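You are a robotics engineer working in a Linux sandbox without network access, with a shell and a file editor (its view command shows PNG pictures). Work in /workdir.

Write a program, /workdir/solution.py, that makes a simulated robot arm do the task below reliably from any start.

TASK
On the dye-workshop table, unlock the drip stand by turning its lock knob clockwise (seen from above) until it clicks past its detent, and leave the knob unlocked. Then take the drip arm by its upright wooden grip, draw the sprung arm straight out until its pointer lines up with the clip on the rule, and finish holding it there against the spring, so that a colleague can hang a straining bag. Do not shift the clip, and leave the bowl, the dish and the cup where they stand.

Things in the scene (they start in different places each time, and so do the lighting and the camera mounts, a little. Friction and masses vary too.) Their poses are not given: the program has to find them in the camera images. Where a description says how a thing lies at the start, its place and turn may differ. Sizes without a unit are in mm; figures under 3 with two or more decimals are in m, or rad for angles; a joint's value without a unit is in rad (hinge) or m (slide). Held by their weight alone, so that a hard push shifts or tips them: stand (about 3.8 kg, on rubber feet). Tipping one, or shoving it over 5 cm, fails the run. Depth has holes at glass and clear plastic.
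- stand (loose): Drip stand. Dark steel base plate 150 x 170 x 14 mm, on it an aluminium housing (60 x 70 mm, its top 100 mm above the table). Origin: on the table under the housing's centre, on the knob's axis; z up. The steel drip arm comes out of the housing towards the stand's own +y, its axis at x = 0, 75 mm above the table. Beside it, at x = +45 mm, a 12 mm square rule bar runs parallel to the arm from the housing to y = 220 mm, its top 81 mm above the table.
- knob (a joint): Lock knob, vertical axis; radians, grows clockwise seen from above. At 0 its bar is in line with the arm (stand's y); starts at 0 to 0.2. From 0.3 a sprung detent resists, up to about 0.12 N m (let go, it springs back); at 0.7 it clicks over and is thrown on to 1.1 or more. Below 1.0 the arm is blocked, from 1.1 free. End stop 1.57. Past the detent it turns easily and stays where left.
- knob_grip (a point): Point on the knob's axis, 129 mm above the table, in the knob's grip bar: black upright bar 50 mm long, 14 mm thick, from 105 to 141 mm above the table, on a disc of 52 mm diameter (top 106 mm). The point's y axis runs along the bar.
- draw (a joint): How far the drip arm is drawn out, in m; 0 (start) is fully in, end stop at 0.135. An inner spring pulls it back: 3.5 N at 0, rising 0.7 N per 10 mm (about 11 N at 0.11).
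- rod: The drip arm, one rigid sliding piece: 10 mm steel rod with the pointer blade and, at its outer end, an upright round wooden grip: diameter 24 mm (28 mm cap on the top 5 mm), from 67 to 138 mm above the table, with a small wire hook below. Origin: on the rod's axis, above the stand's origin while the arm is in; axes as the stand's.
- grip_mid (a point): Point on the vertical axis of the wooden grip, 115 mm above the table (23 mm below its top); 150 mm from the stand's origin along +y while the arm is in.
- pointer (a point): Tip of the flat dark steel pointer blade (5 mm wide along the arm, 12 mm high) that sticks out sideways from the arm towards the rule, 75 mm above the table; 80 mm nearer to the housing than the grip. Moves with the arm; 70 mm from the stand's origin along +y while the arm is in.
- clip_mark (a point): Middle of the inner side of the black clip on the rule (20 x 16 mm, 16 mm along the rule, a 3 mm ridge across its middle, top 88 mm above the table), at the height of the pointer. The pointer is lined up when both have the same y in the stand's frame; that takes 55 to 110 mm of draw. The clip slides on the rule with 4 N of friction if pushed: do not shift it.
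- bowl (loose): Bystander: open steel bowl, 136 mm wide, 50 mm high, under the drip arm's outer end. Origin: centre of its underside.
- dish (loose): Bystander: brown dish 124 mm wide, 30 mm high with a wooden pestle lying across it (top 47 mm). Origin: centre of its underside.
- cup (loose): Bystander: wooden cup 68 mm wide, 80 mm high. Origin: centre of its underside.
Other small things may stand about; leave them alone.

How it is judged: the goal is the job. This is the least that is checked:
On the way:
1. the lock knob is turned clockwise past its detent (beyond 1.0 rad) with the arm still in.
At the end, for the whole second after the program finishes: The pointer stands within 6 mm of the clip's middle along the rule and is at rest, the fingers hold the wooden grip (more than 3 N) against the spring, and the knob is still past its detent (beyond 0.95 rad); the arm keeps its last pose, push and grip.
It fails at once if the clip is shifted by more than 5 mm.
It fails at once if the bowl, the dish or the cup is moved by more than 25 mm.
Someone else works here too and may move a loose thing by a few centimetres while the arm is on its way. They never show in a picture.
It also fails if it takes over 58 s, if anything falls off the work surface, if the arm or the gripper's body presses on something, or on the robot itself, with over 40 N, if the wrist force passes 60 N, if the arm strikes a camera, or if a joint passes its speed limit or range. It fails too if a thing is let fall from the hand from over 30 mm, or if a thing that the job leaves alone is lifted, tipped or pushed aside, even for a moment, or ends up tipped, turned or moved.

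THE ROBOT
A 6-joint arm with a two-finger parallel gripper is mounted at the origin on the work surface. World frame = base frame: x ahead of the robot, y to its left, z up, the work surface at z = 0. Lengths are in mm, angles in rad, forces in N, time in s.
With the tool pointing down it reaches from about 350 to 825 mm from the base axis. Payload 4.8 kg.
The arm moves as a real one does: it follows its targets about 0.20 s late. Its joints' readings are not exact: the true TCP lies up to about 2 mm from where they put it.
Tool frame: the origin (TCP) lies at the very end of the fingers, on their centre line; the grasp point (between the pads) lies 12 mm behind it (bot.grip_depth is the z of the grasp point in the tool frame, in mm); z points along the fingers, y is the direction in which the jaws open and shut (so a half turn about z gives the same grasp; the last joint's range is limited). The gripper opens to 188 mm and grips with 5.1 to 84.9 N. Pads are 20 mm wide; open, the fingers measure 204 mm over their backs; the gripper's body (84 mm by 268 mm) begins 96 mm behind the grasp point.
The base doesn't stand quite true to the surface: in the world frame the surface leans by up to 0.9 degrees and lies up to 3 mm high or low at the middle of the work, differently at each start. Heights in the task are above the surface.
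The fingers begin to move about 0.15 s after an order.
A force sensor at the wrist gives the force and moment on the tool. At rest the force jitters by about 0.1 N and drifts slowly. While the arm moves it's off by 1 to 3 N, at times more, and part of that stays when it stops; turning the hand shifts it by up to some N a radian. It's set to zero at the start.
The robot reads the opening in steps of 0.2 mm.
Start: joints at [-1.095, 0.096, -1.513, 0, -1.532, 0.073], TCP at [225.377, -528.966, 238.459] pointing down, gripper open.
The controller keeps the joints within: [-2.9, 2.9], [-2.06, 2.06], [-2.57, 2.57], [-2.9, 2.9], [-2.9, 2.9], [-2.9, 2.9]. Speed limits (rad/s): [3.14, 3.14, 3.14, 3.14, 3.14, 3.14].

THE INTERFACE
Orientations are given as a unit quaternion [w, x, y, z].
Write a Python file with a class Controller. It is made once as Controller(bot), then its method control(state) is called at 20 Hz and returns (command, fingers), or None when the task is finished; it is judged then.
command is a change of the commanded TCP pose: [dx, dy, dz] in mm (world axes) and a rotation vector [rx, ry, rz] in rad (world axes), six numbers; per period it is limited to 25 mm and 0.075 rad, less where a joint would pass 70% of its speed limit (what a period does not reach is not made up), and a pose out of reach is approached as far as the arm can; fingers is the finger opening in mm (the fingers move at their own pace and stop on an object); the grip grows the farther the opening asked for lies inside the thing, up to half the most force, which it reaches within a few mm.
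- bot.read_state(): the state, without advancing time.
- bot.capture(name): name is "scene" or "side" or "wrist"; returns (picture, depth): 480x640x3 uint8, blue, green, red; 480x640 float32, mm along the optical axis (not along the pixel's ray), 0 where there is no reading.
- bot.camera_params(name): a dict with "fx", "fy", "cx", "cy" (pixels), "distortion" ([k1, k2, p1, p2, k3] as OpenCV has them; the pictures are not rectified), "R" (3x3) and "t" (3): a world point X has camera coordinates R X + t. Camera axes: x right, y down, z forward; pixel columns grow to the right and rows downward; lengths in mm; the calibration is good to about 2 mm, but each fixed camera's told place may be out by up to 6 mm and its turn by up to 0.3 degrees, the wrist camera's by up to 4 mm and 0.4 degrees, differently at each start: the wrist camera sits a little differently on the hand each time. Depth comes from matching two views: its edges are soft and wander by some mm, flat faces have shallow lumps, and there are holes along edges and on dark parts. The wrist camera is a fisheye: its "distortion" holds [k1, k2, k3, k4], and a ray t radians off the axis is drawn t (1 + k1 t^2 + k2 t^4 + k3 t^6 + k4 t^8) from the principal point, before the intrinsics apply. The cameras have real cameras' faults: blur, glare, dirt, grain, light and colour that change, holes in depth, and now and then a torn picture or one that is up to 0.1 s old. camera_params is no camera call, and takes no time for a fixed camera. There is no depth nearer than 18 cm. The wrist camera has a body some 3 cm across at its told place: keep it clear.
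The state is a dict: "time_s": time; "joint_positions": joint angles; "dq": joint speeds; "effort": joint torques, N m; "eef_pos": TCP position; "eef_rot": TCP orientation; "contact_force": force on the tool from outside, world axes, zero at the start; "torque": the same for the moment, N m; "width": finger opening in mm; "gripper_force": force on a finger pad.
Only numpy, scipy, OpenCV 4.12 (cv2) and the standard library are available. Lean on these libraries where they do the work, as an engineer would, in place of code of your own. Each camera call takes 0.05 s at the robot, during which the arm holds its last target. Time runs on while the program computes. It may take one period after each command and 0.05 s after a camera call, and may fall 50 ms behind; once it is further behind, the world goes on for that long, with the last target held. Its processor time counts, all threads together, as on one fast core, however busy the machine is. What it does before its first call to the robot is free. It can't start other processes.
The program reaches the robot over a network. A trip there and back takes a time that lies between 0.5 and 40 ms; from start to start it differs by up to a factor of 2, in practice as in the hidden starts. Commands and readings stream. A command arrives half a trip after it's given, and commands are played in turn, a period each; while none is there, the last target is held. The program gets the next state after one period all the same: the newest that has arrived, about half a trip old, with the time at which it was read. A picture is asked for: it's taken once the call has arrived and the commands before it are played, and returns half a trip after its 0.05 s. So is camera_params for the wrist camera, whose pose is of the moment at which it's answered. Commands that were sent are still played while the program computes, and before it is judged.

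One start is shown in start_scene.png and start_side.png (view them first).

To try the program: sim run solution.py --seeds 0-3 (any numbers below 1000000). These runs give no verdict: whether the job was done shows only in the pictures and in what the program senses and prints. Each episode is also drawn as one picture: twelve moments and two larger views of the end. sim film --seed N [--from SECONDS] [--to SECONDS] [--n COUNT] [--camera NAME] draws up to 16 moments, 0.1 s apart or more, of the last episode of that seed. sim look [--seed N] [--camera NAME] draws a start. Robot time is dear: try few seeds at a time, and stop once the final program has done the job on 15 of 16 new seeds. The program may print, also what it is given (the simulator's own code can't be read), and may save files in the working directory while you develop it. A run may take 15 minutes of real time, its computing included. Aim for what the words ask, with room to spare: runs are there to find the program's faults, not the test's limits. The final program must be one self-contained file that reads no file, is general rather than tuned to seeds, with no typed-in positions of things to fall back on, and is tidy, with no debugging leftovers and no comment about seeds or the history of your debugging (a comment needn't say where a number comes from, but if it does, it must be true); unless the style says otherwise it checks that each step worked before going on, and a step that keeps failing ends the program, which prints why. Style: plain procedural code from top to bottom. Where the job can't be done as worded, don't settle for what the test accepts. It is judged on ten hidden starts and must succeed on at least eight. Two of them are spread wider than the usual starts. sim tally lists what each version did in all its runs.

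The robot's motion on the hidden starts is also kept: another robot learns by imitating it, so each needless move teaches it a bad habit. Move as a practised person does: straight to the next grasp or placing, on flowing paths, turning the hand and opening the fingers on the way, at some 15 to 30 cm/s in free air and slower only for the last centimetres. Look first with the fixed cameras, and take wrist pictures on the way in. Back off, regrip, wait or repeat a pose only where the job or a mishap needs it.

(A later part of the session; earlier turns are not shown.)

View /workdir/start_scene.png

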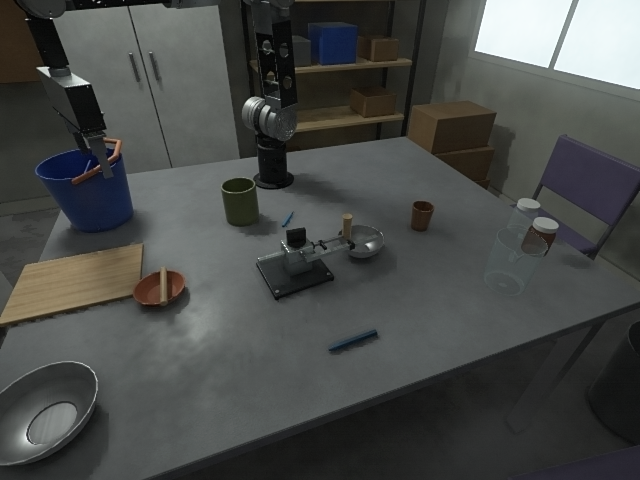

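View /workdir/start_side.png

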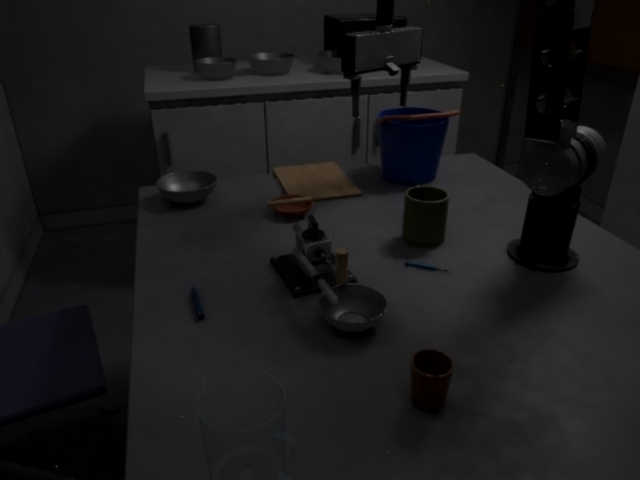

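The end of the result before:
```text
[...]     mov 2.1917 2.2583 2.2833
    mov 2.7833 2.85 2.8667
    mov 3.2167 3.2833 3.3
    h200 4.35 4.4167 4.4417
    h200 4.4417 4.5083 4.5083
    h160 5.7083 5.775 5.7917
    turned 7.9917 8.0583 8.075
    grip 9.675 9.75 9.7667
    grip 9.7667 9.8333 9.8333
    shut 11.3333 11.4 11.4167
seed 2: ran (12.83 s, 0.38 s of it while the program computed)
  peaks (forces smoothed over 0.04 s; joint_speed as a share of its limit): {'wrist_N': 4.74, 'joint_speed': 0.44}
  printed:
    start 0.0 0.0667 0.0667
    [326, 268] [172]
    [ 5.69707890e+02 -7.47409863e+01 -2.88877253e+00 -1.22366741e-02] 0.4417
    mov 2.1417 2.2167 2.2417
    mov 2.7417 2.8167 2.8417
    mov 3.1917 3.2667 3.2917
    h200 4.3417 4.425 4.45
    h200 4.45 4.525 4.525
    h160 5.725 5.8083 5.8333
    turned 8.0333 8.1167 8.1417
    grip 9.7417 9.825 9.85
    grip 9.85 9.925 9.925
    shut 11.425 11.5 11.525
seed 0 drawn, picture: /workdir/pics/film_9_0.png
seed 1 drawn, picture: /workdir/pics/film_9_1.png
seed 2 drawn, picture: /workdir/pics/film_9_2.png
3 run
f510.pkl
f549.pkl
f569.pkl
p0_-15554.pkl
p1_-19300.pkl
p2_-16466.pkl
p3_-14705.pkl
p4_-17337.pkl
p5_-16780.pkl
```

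```bash
cd /workdir; cat > v3.py <<'E'
import pickle,glob,cv2,numpy as np
from scipy.spatial.transform import Rotation as Ro
np.set_printoptions(suppress=True,precision=3,linewidth=200)
for k,f in enumerate(sorted(glob.glob('data/f*.pkl'))):
    log,pics,x,pl=pickle.load(open(f,'rb'))
    o=[];dd=[]
    for tag,n,(im,dep),p,a,b,c in pics:
        if n!='wrist':continue
        h=cv2.applyColorMap(np.clip((dep-150)*255/300,0,255).astype('u1'),cv2.COLORMAP_TURBO);h[dep==0]=0
        o.append(cv2.resize(im[80:320,170:490],None,fx=2,fy=2,interpolation=cv2.INTER_CUBIC));dd.append(cv2.resize(h[80:320,170:490],None,fx=2,fy=2))
    o=o[:8];dd=dd[:8]
    cv2.imwrite('w%d.png'%k,np.vstack([np.hstack(o[:3]),np.hstack(o[3:6]),np.hstack([o[6],o[7],dd[6]]),np.hstack(dd[3:6])]))
    if k==0:
      for s,c in log[::3]:
        R=Ro.from_quat(s['eef_rot'],scalar_first=True).as_matrix()
        print('%.2f'%s['time_s'],c.round(2),(s['eef_pos']-c[:3]).round(1),round(np.arctan2(R[1,0],R[0,0])-c[3],3),R[:2,2],s['contact_force'].round(1),s['torque'].round(2),round(s['width'],1),round(s['gripper_force'],1),s['joint_positions'][5].round(2))
E
python3 v3.py
```

View /workdir/w0.png

View /workdir/w1.png

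View /workdir/w2.png

```text
0.00 [ 225.48 -529.18  235.31   -1.17] [-0.2 -0.4  0. ] -0.002 [0.003 0.005] [0. 0. 0.] [0.01 0.01 0.  ] 188.2 0.0 0.07
0.64 [ 228.87 -523.17  234.89   -1.13] [-3.6 -6.5  0.5] -0.038 [0.003 0.005] [-0.   0.2 -0. ] [-0.   -0.01 -0.  ] 188.2 0.0 0.07
0.79 [ 235.97 -510.6   234.01   -1.06] [ -8.9 -18.4   3.4] -0.097 [0.004 0.   ] [-0.3 -0.   0.5] [-0.04  0.02  0.  ] 165.8 0.0 0.06
0.94 [ 246.35 -492.24  232.72   -0.95] [-14.6 -27.6   5.2] -0.157 [ 0.002 -0.001] [-0.4  0.6 -0.1] [-0.03  0.    0.01] 130.0 0.0 0.03
1.09 [ 259.58 -468.84  231.08   -0.81] [-19.9 -35.7   6.1] -0.212 [0.001 0.001] [-0.6  0.5  0. ] [-0.01  0.    0.02] 93.8 0.0 -0.03
1.24 [ 275.22 -441.15  229.14   -0.64] [-24.2 -43.9   6.9] -0.261 [0.001 0.001] [ 0.3  0.3 -0.4] [-0.01  0.02  0.01] 63.4 0.0 -0.12
1.39 [ 292.87 -409.93  226.95   -0.45] [-27.9 -50.9   7.6] -0.303 [0.001 0.001] [ 1.2  0.9 -0.1] [-0. -0.  0.] 60.1 0.0 -0.21
1.54 [ 312.08 -375.93  224.57   -0.25] [-30.8 -56.5   8.2] -0.337 [0.001 0.001] [0.8 1.  0.3] [-0.01 -0.01  0.02] 59.9 0.0 -0.33
1.69 [ 332.43 -339.92  222.04   -0.03] [-32.9 -60.7   8.6] -0.363 [0.001 0.001] [ 0.7  1.2 -0. ] [ 0.02 -0.01  0.04] 59.9 0.0 -0.45
1.84 [ 353.49 -302.65  219.43    0.19] [-34.4 -63.7   8.9] -0.38 [0.002 0.001] [1.1 2.4 1.6] [ 0.02 -0.03  0.03] 59.9 0.0 -0.58
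1.99 [ 374.84 -264.88  216.79    0.42] [-35.2 -65.3   9.1] -0.389 [0.002 0.001] [0.5 2.6 0. ] [ 0.01 -0.01  0.04] 59.9 0.0 -0.71
2.14 [ 396.04 -227.36  214.16    0.64] [-35.3 -65.6   9.1] -0.389 [0.002 0.001] [ 0.8  4.4 -0.5] [ 0.03 -0.02  0.04] 59.9 0.0 -0.84
2.38 [ 416.68 -190.84  211.6     0.86] [-24.8 -46.1   8. ] -0.285 [0.002 0.001] [0.1 2.8 0.4] [-0.1   0.03  0.09] 59.9 0.0 -1.03
2.53 [ 436.31 -156.09  209.16    1.07] [-33.9 -57.    9. ] -0.348 [-0.005  0.001] [-1.4  2.3  0.3] [-0.2   0.1   0.06] 59.9 0.0 -1.11
2.68 [ 454.53 -123.86  206.9     1.26] [-34.9 -56.7   9.7] -0.346 [-0.004  0.001] [-0.5  2.7  0.8] [0.02 0.01 0.06] 59.9 0.0 -1.23
2.92 [470.89 -94.91 204.87   1.43] [-24.7 -35.1   6.3] -0.218 [-0.007  0.001] [-1.1  3.4 -0.5] [ 0.06 -0.03  0.06] 59.9 0.0 -1.41
3.07 [484.97 -69.99 203.13   1.58] [-27.3 -40.7   6.7] -0.245 [-0.006  0.001] [-1.9  2.8 -0.1] [-0.07  0.01  0.05] 59.9 0.0 -1.49
3.22 [496.34 -49.87 201.72   1.7 ] [-26.2 -37.2   6.5] -0.225 [-0.008  0.001] [-0.9  4.7 -0.6] [ 0.09 -0.02  0.05] 59.9 0.0 -1.58
3.45 [504.58 -35.29 200.7    1.79] [-17.3 -21.2   5.6] -0.136 [-0.005  0.   ] [-1.8  4.6  0.5] [0.11 0.01 0.04] 59.9 0.0 -1.69
3.60 [509.26 -27.01 200.12   1.84] [-15.3 -17.5   5.1] -0.105 [-0.008 -0.   ] [-1.8  3.3 -0.9] [0.03 0.   0.04] 59.9 0.0 -1.74
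3.75 [510.19 -25.37 200.     1.85] [-9.3 -6.7  4.4] -0.045 [-0.007 -0.   ] [-1.2  4.2 -0.3] [0.06 0.   0.03] 59.9 0.0 -1.79
3.90 [510.19 -25.37 200.     1.85] [-3.5  0.   3.8] -0.008 [-0.003 -0.   ] [-2.3  3.4  0.3] [ 0.03 -0.    0.05] 59.9 0.0 -1.81
4.05 [510.19 -25.37 200.     1.85] [-1.3  0.9  3.3] 0.001 [-0.002 -0.   ] [-2.3  4.  -0.1] [0.03 0.01 0.04] 59.9 0.0 -1.82
4.20 [510.19 -25.37 200.     1.85] [-0.5  1.   3.2] 0.002 [-0.001 -0.   ] [-2.2  3.7 -0.3] [0.05 0.01 0.04] 59.9 0.0 -1.82
4.35 [510.19 -25.37 199.21   1.85] [-0.1  0.9  3.9] 0.003 [-0.001 -0.   ] [-2.5  3.9 -0.2] [0.02 0.01 0.04] 59.9 0.0 -1.82
4.66 [510.19 -25.37 189.63   1.85] [ 0.3  1.  13.4] 0.003 [ 0. -0.] [-2.6  3.6 -0.4] [0.04 0.04 0.05] 59.9 0.0 -1.82
4.81 [510.19 -25.37 175.05   1.85] [ 2.7  1.  26.5] 0.003 [ 0.006 -0.   ] [-1.6  3.8  1.7] [ 0.05 -0.02  0.03] 59.9 0.0 -1.82
4.96 [510.19 -25.37 162.96   1.85] [ 1.7  1.  26.5] 0.003 [ 0.003 -0.   ] [-2.6  3.1 -0. ] [0.05 0.02 0.04] 59.9 0.0 -1.82
5.11 [510.19 -25.37 160.     1.85] [ 0.7  1.  15.6] 0.003 [ 0.001 -0.   ] [-2.1  4.   0. ] [0.06 0.02 0.04] 59.9 0.0 -1.82
5.26 [510.19 -25.37 160.     1.85] [0.3 1.  6.9] 0.003 [-0. -0.] [-2.2  4.2 -0.8] [0.04 0.03 0.03] 59.9 0.0 -1.82
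5.41 [510.19 -25.37 160.     1.85] [0.3 1.  4.2] 0.003 [ 0. -0.] [-2.2  3.5  0.1] [0.04 0.02 0.03] 59.9 0.0 -1.82
5.56 [510.19 -25.37 160.     1.85] [0.3 1.  3.5] 0.003 [ 0. -0.] [-2.   3.6  0.3] [0.05 0.01 0.04] 59.9 0.0 -1.82
5.71 [510.19 -25.37 160.     1.85] [0.2 1.  3.3] 0.007 [ 0. -0.] [-2.4  3.6  0.2] [0.05 0.02 0.04] 59.9 0.0 -1.82
5.94 [510.19 -25.37 160.     1.79] [0.2 0.5 3.2] 0.065 [ 0. -0.] [-2.5  3.7  0.3] [0.05 0.02 0.04] 59.9 0.0 -1.82
6.09 [510.19 -25.37 160.     1.67] [0.1 0.5 3.1] 0.156 [ 0. -0.] [-1.9  4.   0.1] [0.05 0.01 0.03] 59.9 0.0 -1.79
6.24 [510.19 -25.37 160.     1.5 ] [0.2 0.5 3.2] 0.242 [ 0. -0.] [-2.1  4.3  0.5] [0.04 0.01 0.06] 59.9 0.0 -1.71
6.39 [510.19 -25.37 160.     1.31] [0.1 0.5 3.1] 0.307 [ 0. -0.] [-2.2  4.5  0.4] [0.05 0.01 0.05] 59.9 0.0 -1.58
6.54 [510.19 -25.37 160.     1.1 ] [0.1 0.5 3.1] 0.348 [ 0. -0.] [-1.3  4.7 -0.1] [0.04 0.   0.05] 59.9 0.0 -1.42
6.69 [510.19 -25.37 160.     0.89] [0.1 0.5 3.1] 0.363 [ 0. -0.] [-1.5  3.4  0.8] [ 0.05 -0.    0.05] 59.9 0.0 -1.22
6.84 [510.19 -25.37 160.     0.7 ] [0.1 0.5 3.1] 0.349 [-0. -0.] [-0.5  4.5 -1.1] [0.03 0.01 0.05] 59.9 0.0 -1.01
6.99 [510.19 -25.37 160.     0.54] [0.1 0.5 3.1] 0.307 [-0. -0.] [0.1 3.6 0.1] [ 0.03 -0.01  0.06] 59.9 0.0 -0.81
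7.14 [510.19 -25.37 160.     0.42] [0.1 0.5 3.1] 0.243 [-0. -0.] [0.1 4.2 0.2] [ 0.04 -0.02  0.06] 59.9 0.0 -0.63
7.29 [510.19 -25.37 160.     0.36] [0.1 0.5 3.1] 0.154 [-0. -0.] [0.4 2.7 0. ] [ 0.04 -0.02  0.05] 59.9 0.0 -0.48
7.44 [510.19 -25.37 160.     0.35] [0.1 0.5 3.1] 0.057 [-0. -0.] [0.1 3.5 0.1] [ 0.05 -0.01  0.05] 59.9 0.0 -0.38
7.59 [510.19 -25.37 160.     0.35] [0.1 0.5 3.1] 0.014 [-0. -0.] [0.7 3.2 0.1] [ 0.03 -0.02  0.05] 59.9 0.0 -0.33
7.74 [510.19 -25.37 160.     0.35] [0.1 0.5 3.1] 0.003 [-0. -0.] [1.  3.  0.5] [ 0.03 -0.02  0.05] 59.9 0.0 -0.32
7.89 [510.19 -25.37 160.     0.35] [0.1 0.5 3.1] 0.001 [-0. -0.] [1.  3.  0.3] [ 0.02 -0.01  0.06] 59.9 0.0 -0.32
8.12 [509.02 -21.33 160.     0.35] [ 1.3 -3.5  3.1] 0.003 [-0. -0.] [1.1 3.  0.4] [ 0.04 -0.04  0.05] 59.9 0.0 -0.32
8.28 [503.69  -2.85 160.     0.34] [  6.4 -22.    2.8] 0.009 [-0.001 -0.   ] [0.5 2.6 0.8] [ 0.01 -0.02  0.05] 59.9 0.0 -0.32
8.43 [495.55  25.36 160.     0.33] [ 11.2 -44.3   0.6] 0.011 [-0.004 -0.001] [ 1.2 -0.7  0.2] [-0.34 -0.07  0.04] 59.9 0.0 -0.29
8.57 [486.29  57.47 160.     0.31] [ 15.4 -53.6   1.4] 0.022 [-0.002 -0.   ] [ 1.4  1.6 -0.5] [-0.13 -0.04  0.05] 59.9 0.0 -0.24
8.72 [477.59  87.62 160.     0.3 ] [ 16.8 -54.8   1.5] 0.023 [-0.001  0.   ] [ 0.9  2.8 -0.5] [ 0.03 -0.01  0.06] 59.9 0.0 -0.17
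8.88 [471.13 110.   160.     0.29] [ 15.1 -46.4   1.6] 0.019 [0. 0.] [ 0.7  2.6 -0.1] [ 0.04 -0.02  0.05] 59.9 0.0 -0.09
9.03 [468.6  118.75 160.     0.28] [  9.3 -26.1   1.7] 0.015 [-0.  0.] [ 0.5  2.3 -0.5] [ 0.04 -0.01  0.05] 59.9 0.0 -0.02
9.18 [468.6  118.75 160.     0.28] [ 3.3 -6.7  1.7] 0.009 [-0.001  0.001] [ 0.5  5.  -0.2] [0.2  0.04 0.04] 59.9 0.0 0.03
9.32 [468.6  118.75 160.     0.28] [ 1.  -0.8  2.4] 0.004 [-0.001  0.001] [0.5 3.4 0.2] [ 0.04 -0.02  0.04] 59.9 0.0 0.05
9.47 [468.6  118.75 160.     0.28] [0.3 0.5 2.7] 0.002 [-0.     0.001] [ 0.8  2.8 -0.1] [ 0.05 -0.01  0.05] 59.9 0.0 0.05
9.62 [468.6  118.75 160.     0.28] [0.2 0.7 3. ] 0.002 [-0.     0.001] [0.9 2.9 0.2] [ 0.03 -0.01  0.05] 59.9 0.0 0.05
9.93 [468.6  118.75 160.     0.28] [0.1 0.9 3.1] 0.001 [-0.     0.001] [0.8 3.  0.2] [ 0.02 -0.02  0.05] 59.9 0.0 0.05
10.08 [468.6  118.75 160.     0.28] [0.1 0.7 3.1] 0.002 [-0.  0.] [1.1 2.7 0.3] [ 0.01 -0.02  0.05] 48.5 0.0 0.05
10.23 [468.6  118.75 160.     0.28] [0.1 0.7 3.1] 0.002 [-0.  0.] [0.9 2.8 0.2] [ 0.03 -0.01  0.04] 13.9 0.0 0.05
10.38 [468.6  118.75 160.     0.28] [0.1 0.7 3.1] 0.002 [-0.  0.] [1.  2.8 0.1] [ 0.03 -0.02  0.04] 0.6 0.0 0.05
10.53 [468.6  118.75 160.     0.28] [0.1 0.7 3.1] 0.002 [-0.  0.] [1.  2.8 0.1] [ 0.03 -0.01  0.05] 0.4 0.0 0.05
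10.68 [468.6  118.75 160.     0.28] [0.1 0.7 3.1] 0.002 [-0.  0.] [0.9 2.8 0.2] [ 0.02 -0.02  0.06] 0.4 0.0 0.05
10.83 [468.6  118.75 160.     0.28] [0.1 0.7 3.1] 0.002 [-0.  0.] [1.  2.8 0.1] [ 0.03 -0.02  0.04] 0.4 0.0 0.05
10.98 [468.6  118.75 160.     0.28] [0.2 0.6 3.1] 0.002 [-0.  0.] [1.  2.9 0.2] [ 0.04 -0.02  0.04] 0.4 0.0 0.05
11.13 [468.6  118.75 160.     0.28] [0.2 0.4 3.1] 0.002 [ 0. -0.] [1.1 2.9 0. ] [ 0.01 -0.01  0.05] 0.4 0.0 0.05
11.28 [468.6  118.75 160.     0.28] [0.2 0.4 3.1] 0.002 [ 0. -0.] [ 1.2  2.8 -0. ] [ 0.01 -0.01  0.05] 0.4 0.0 0.05
```

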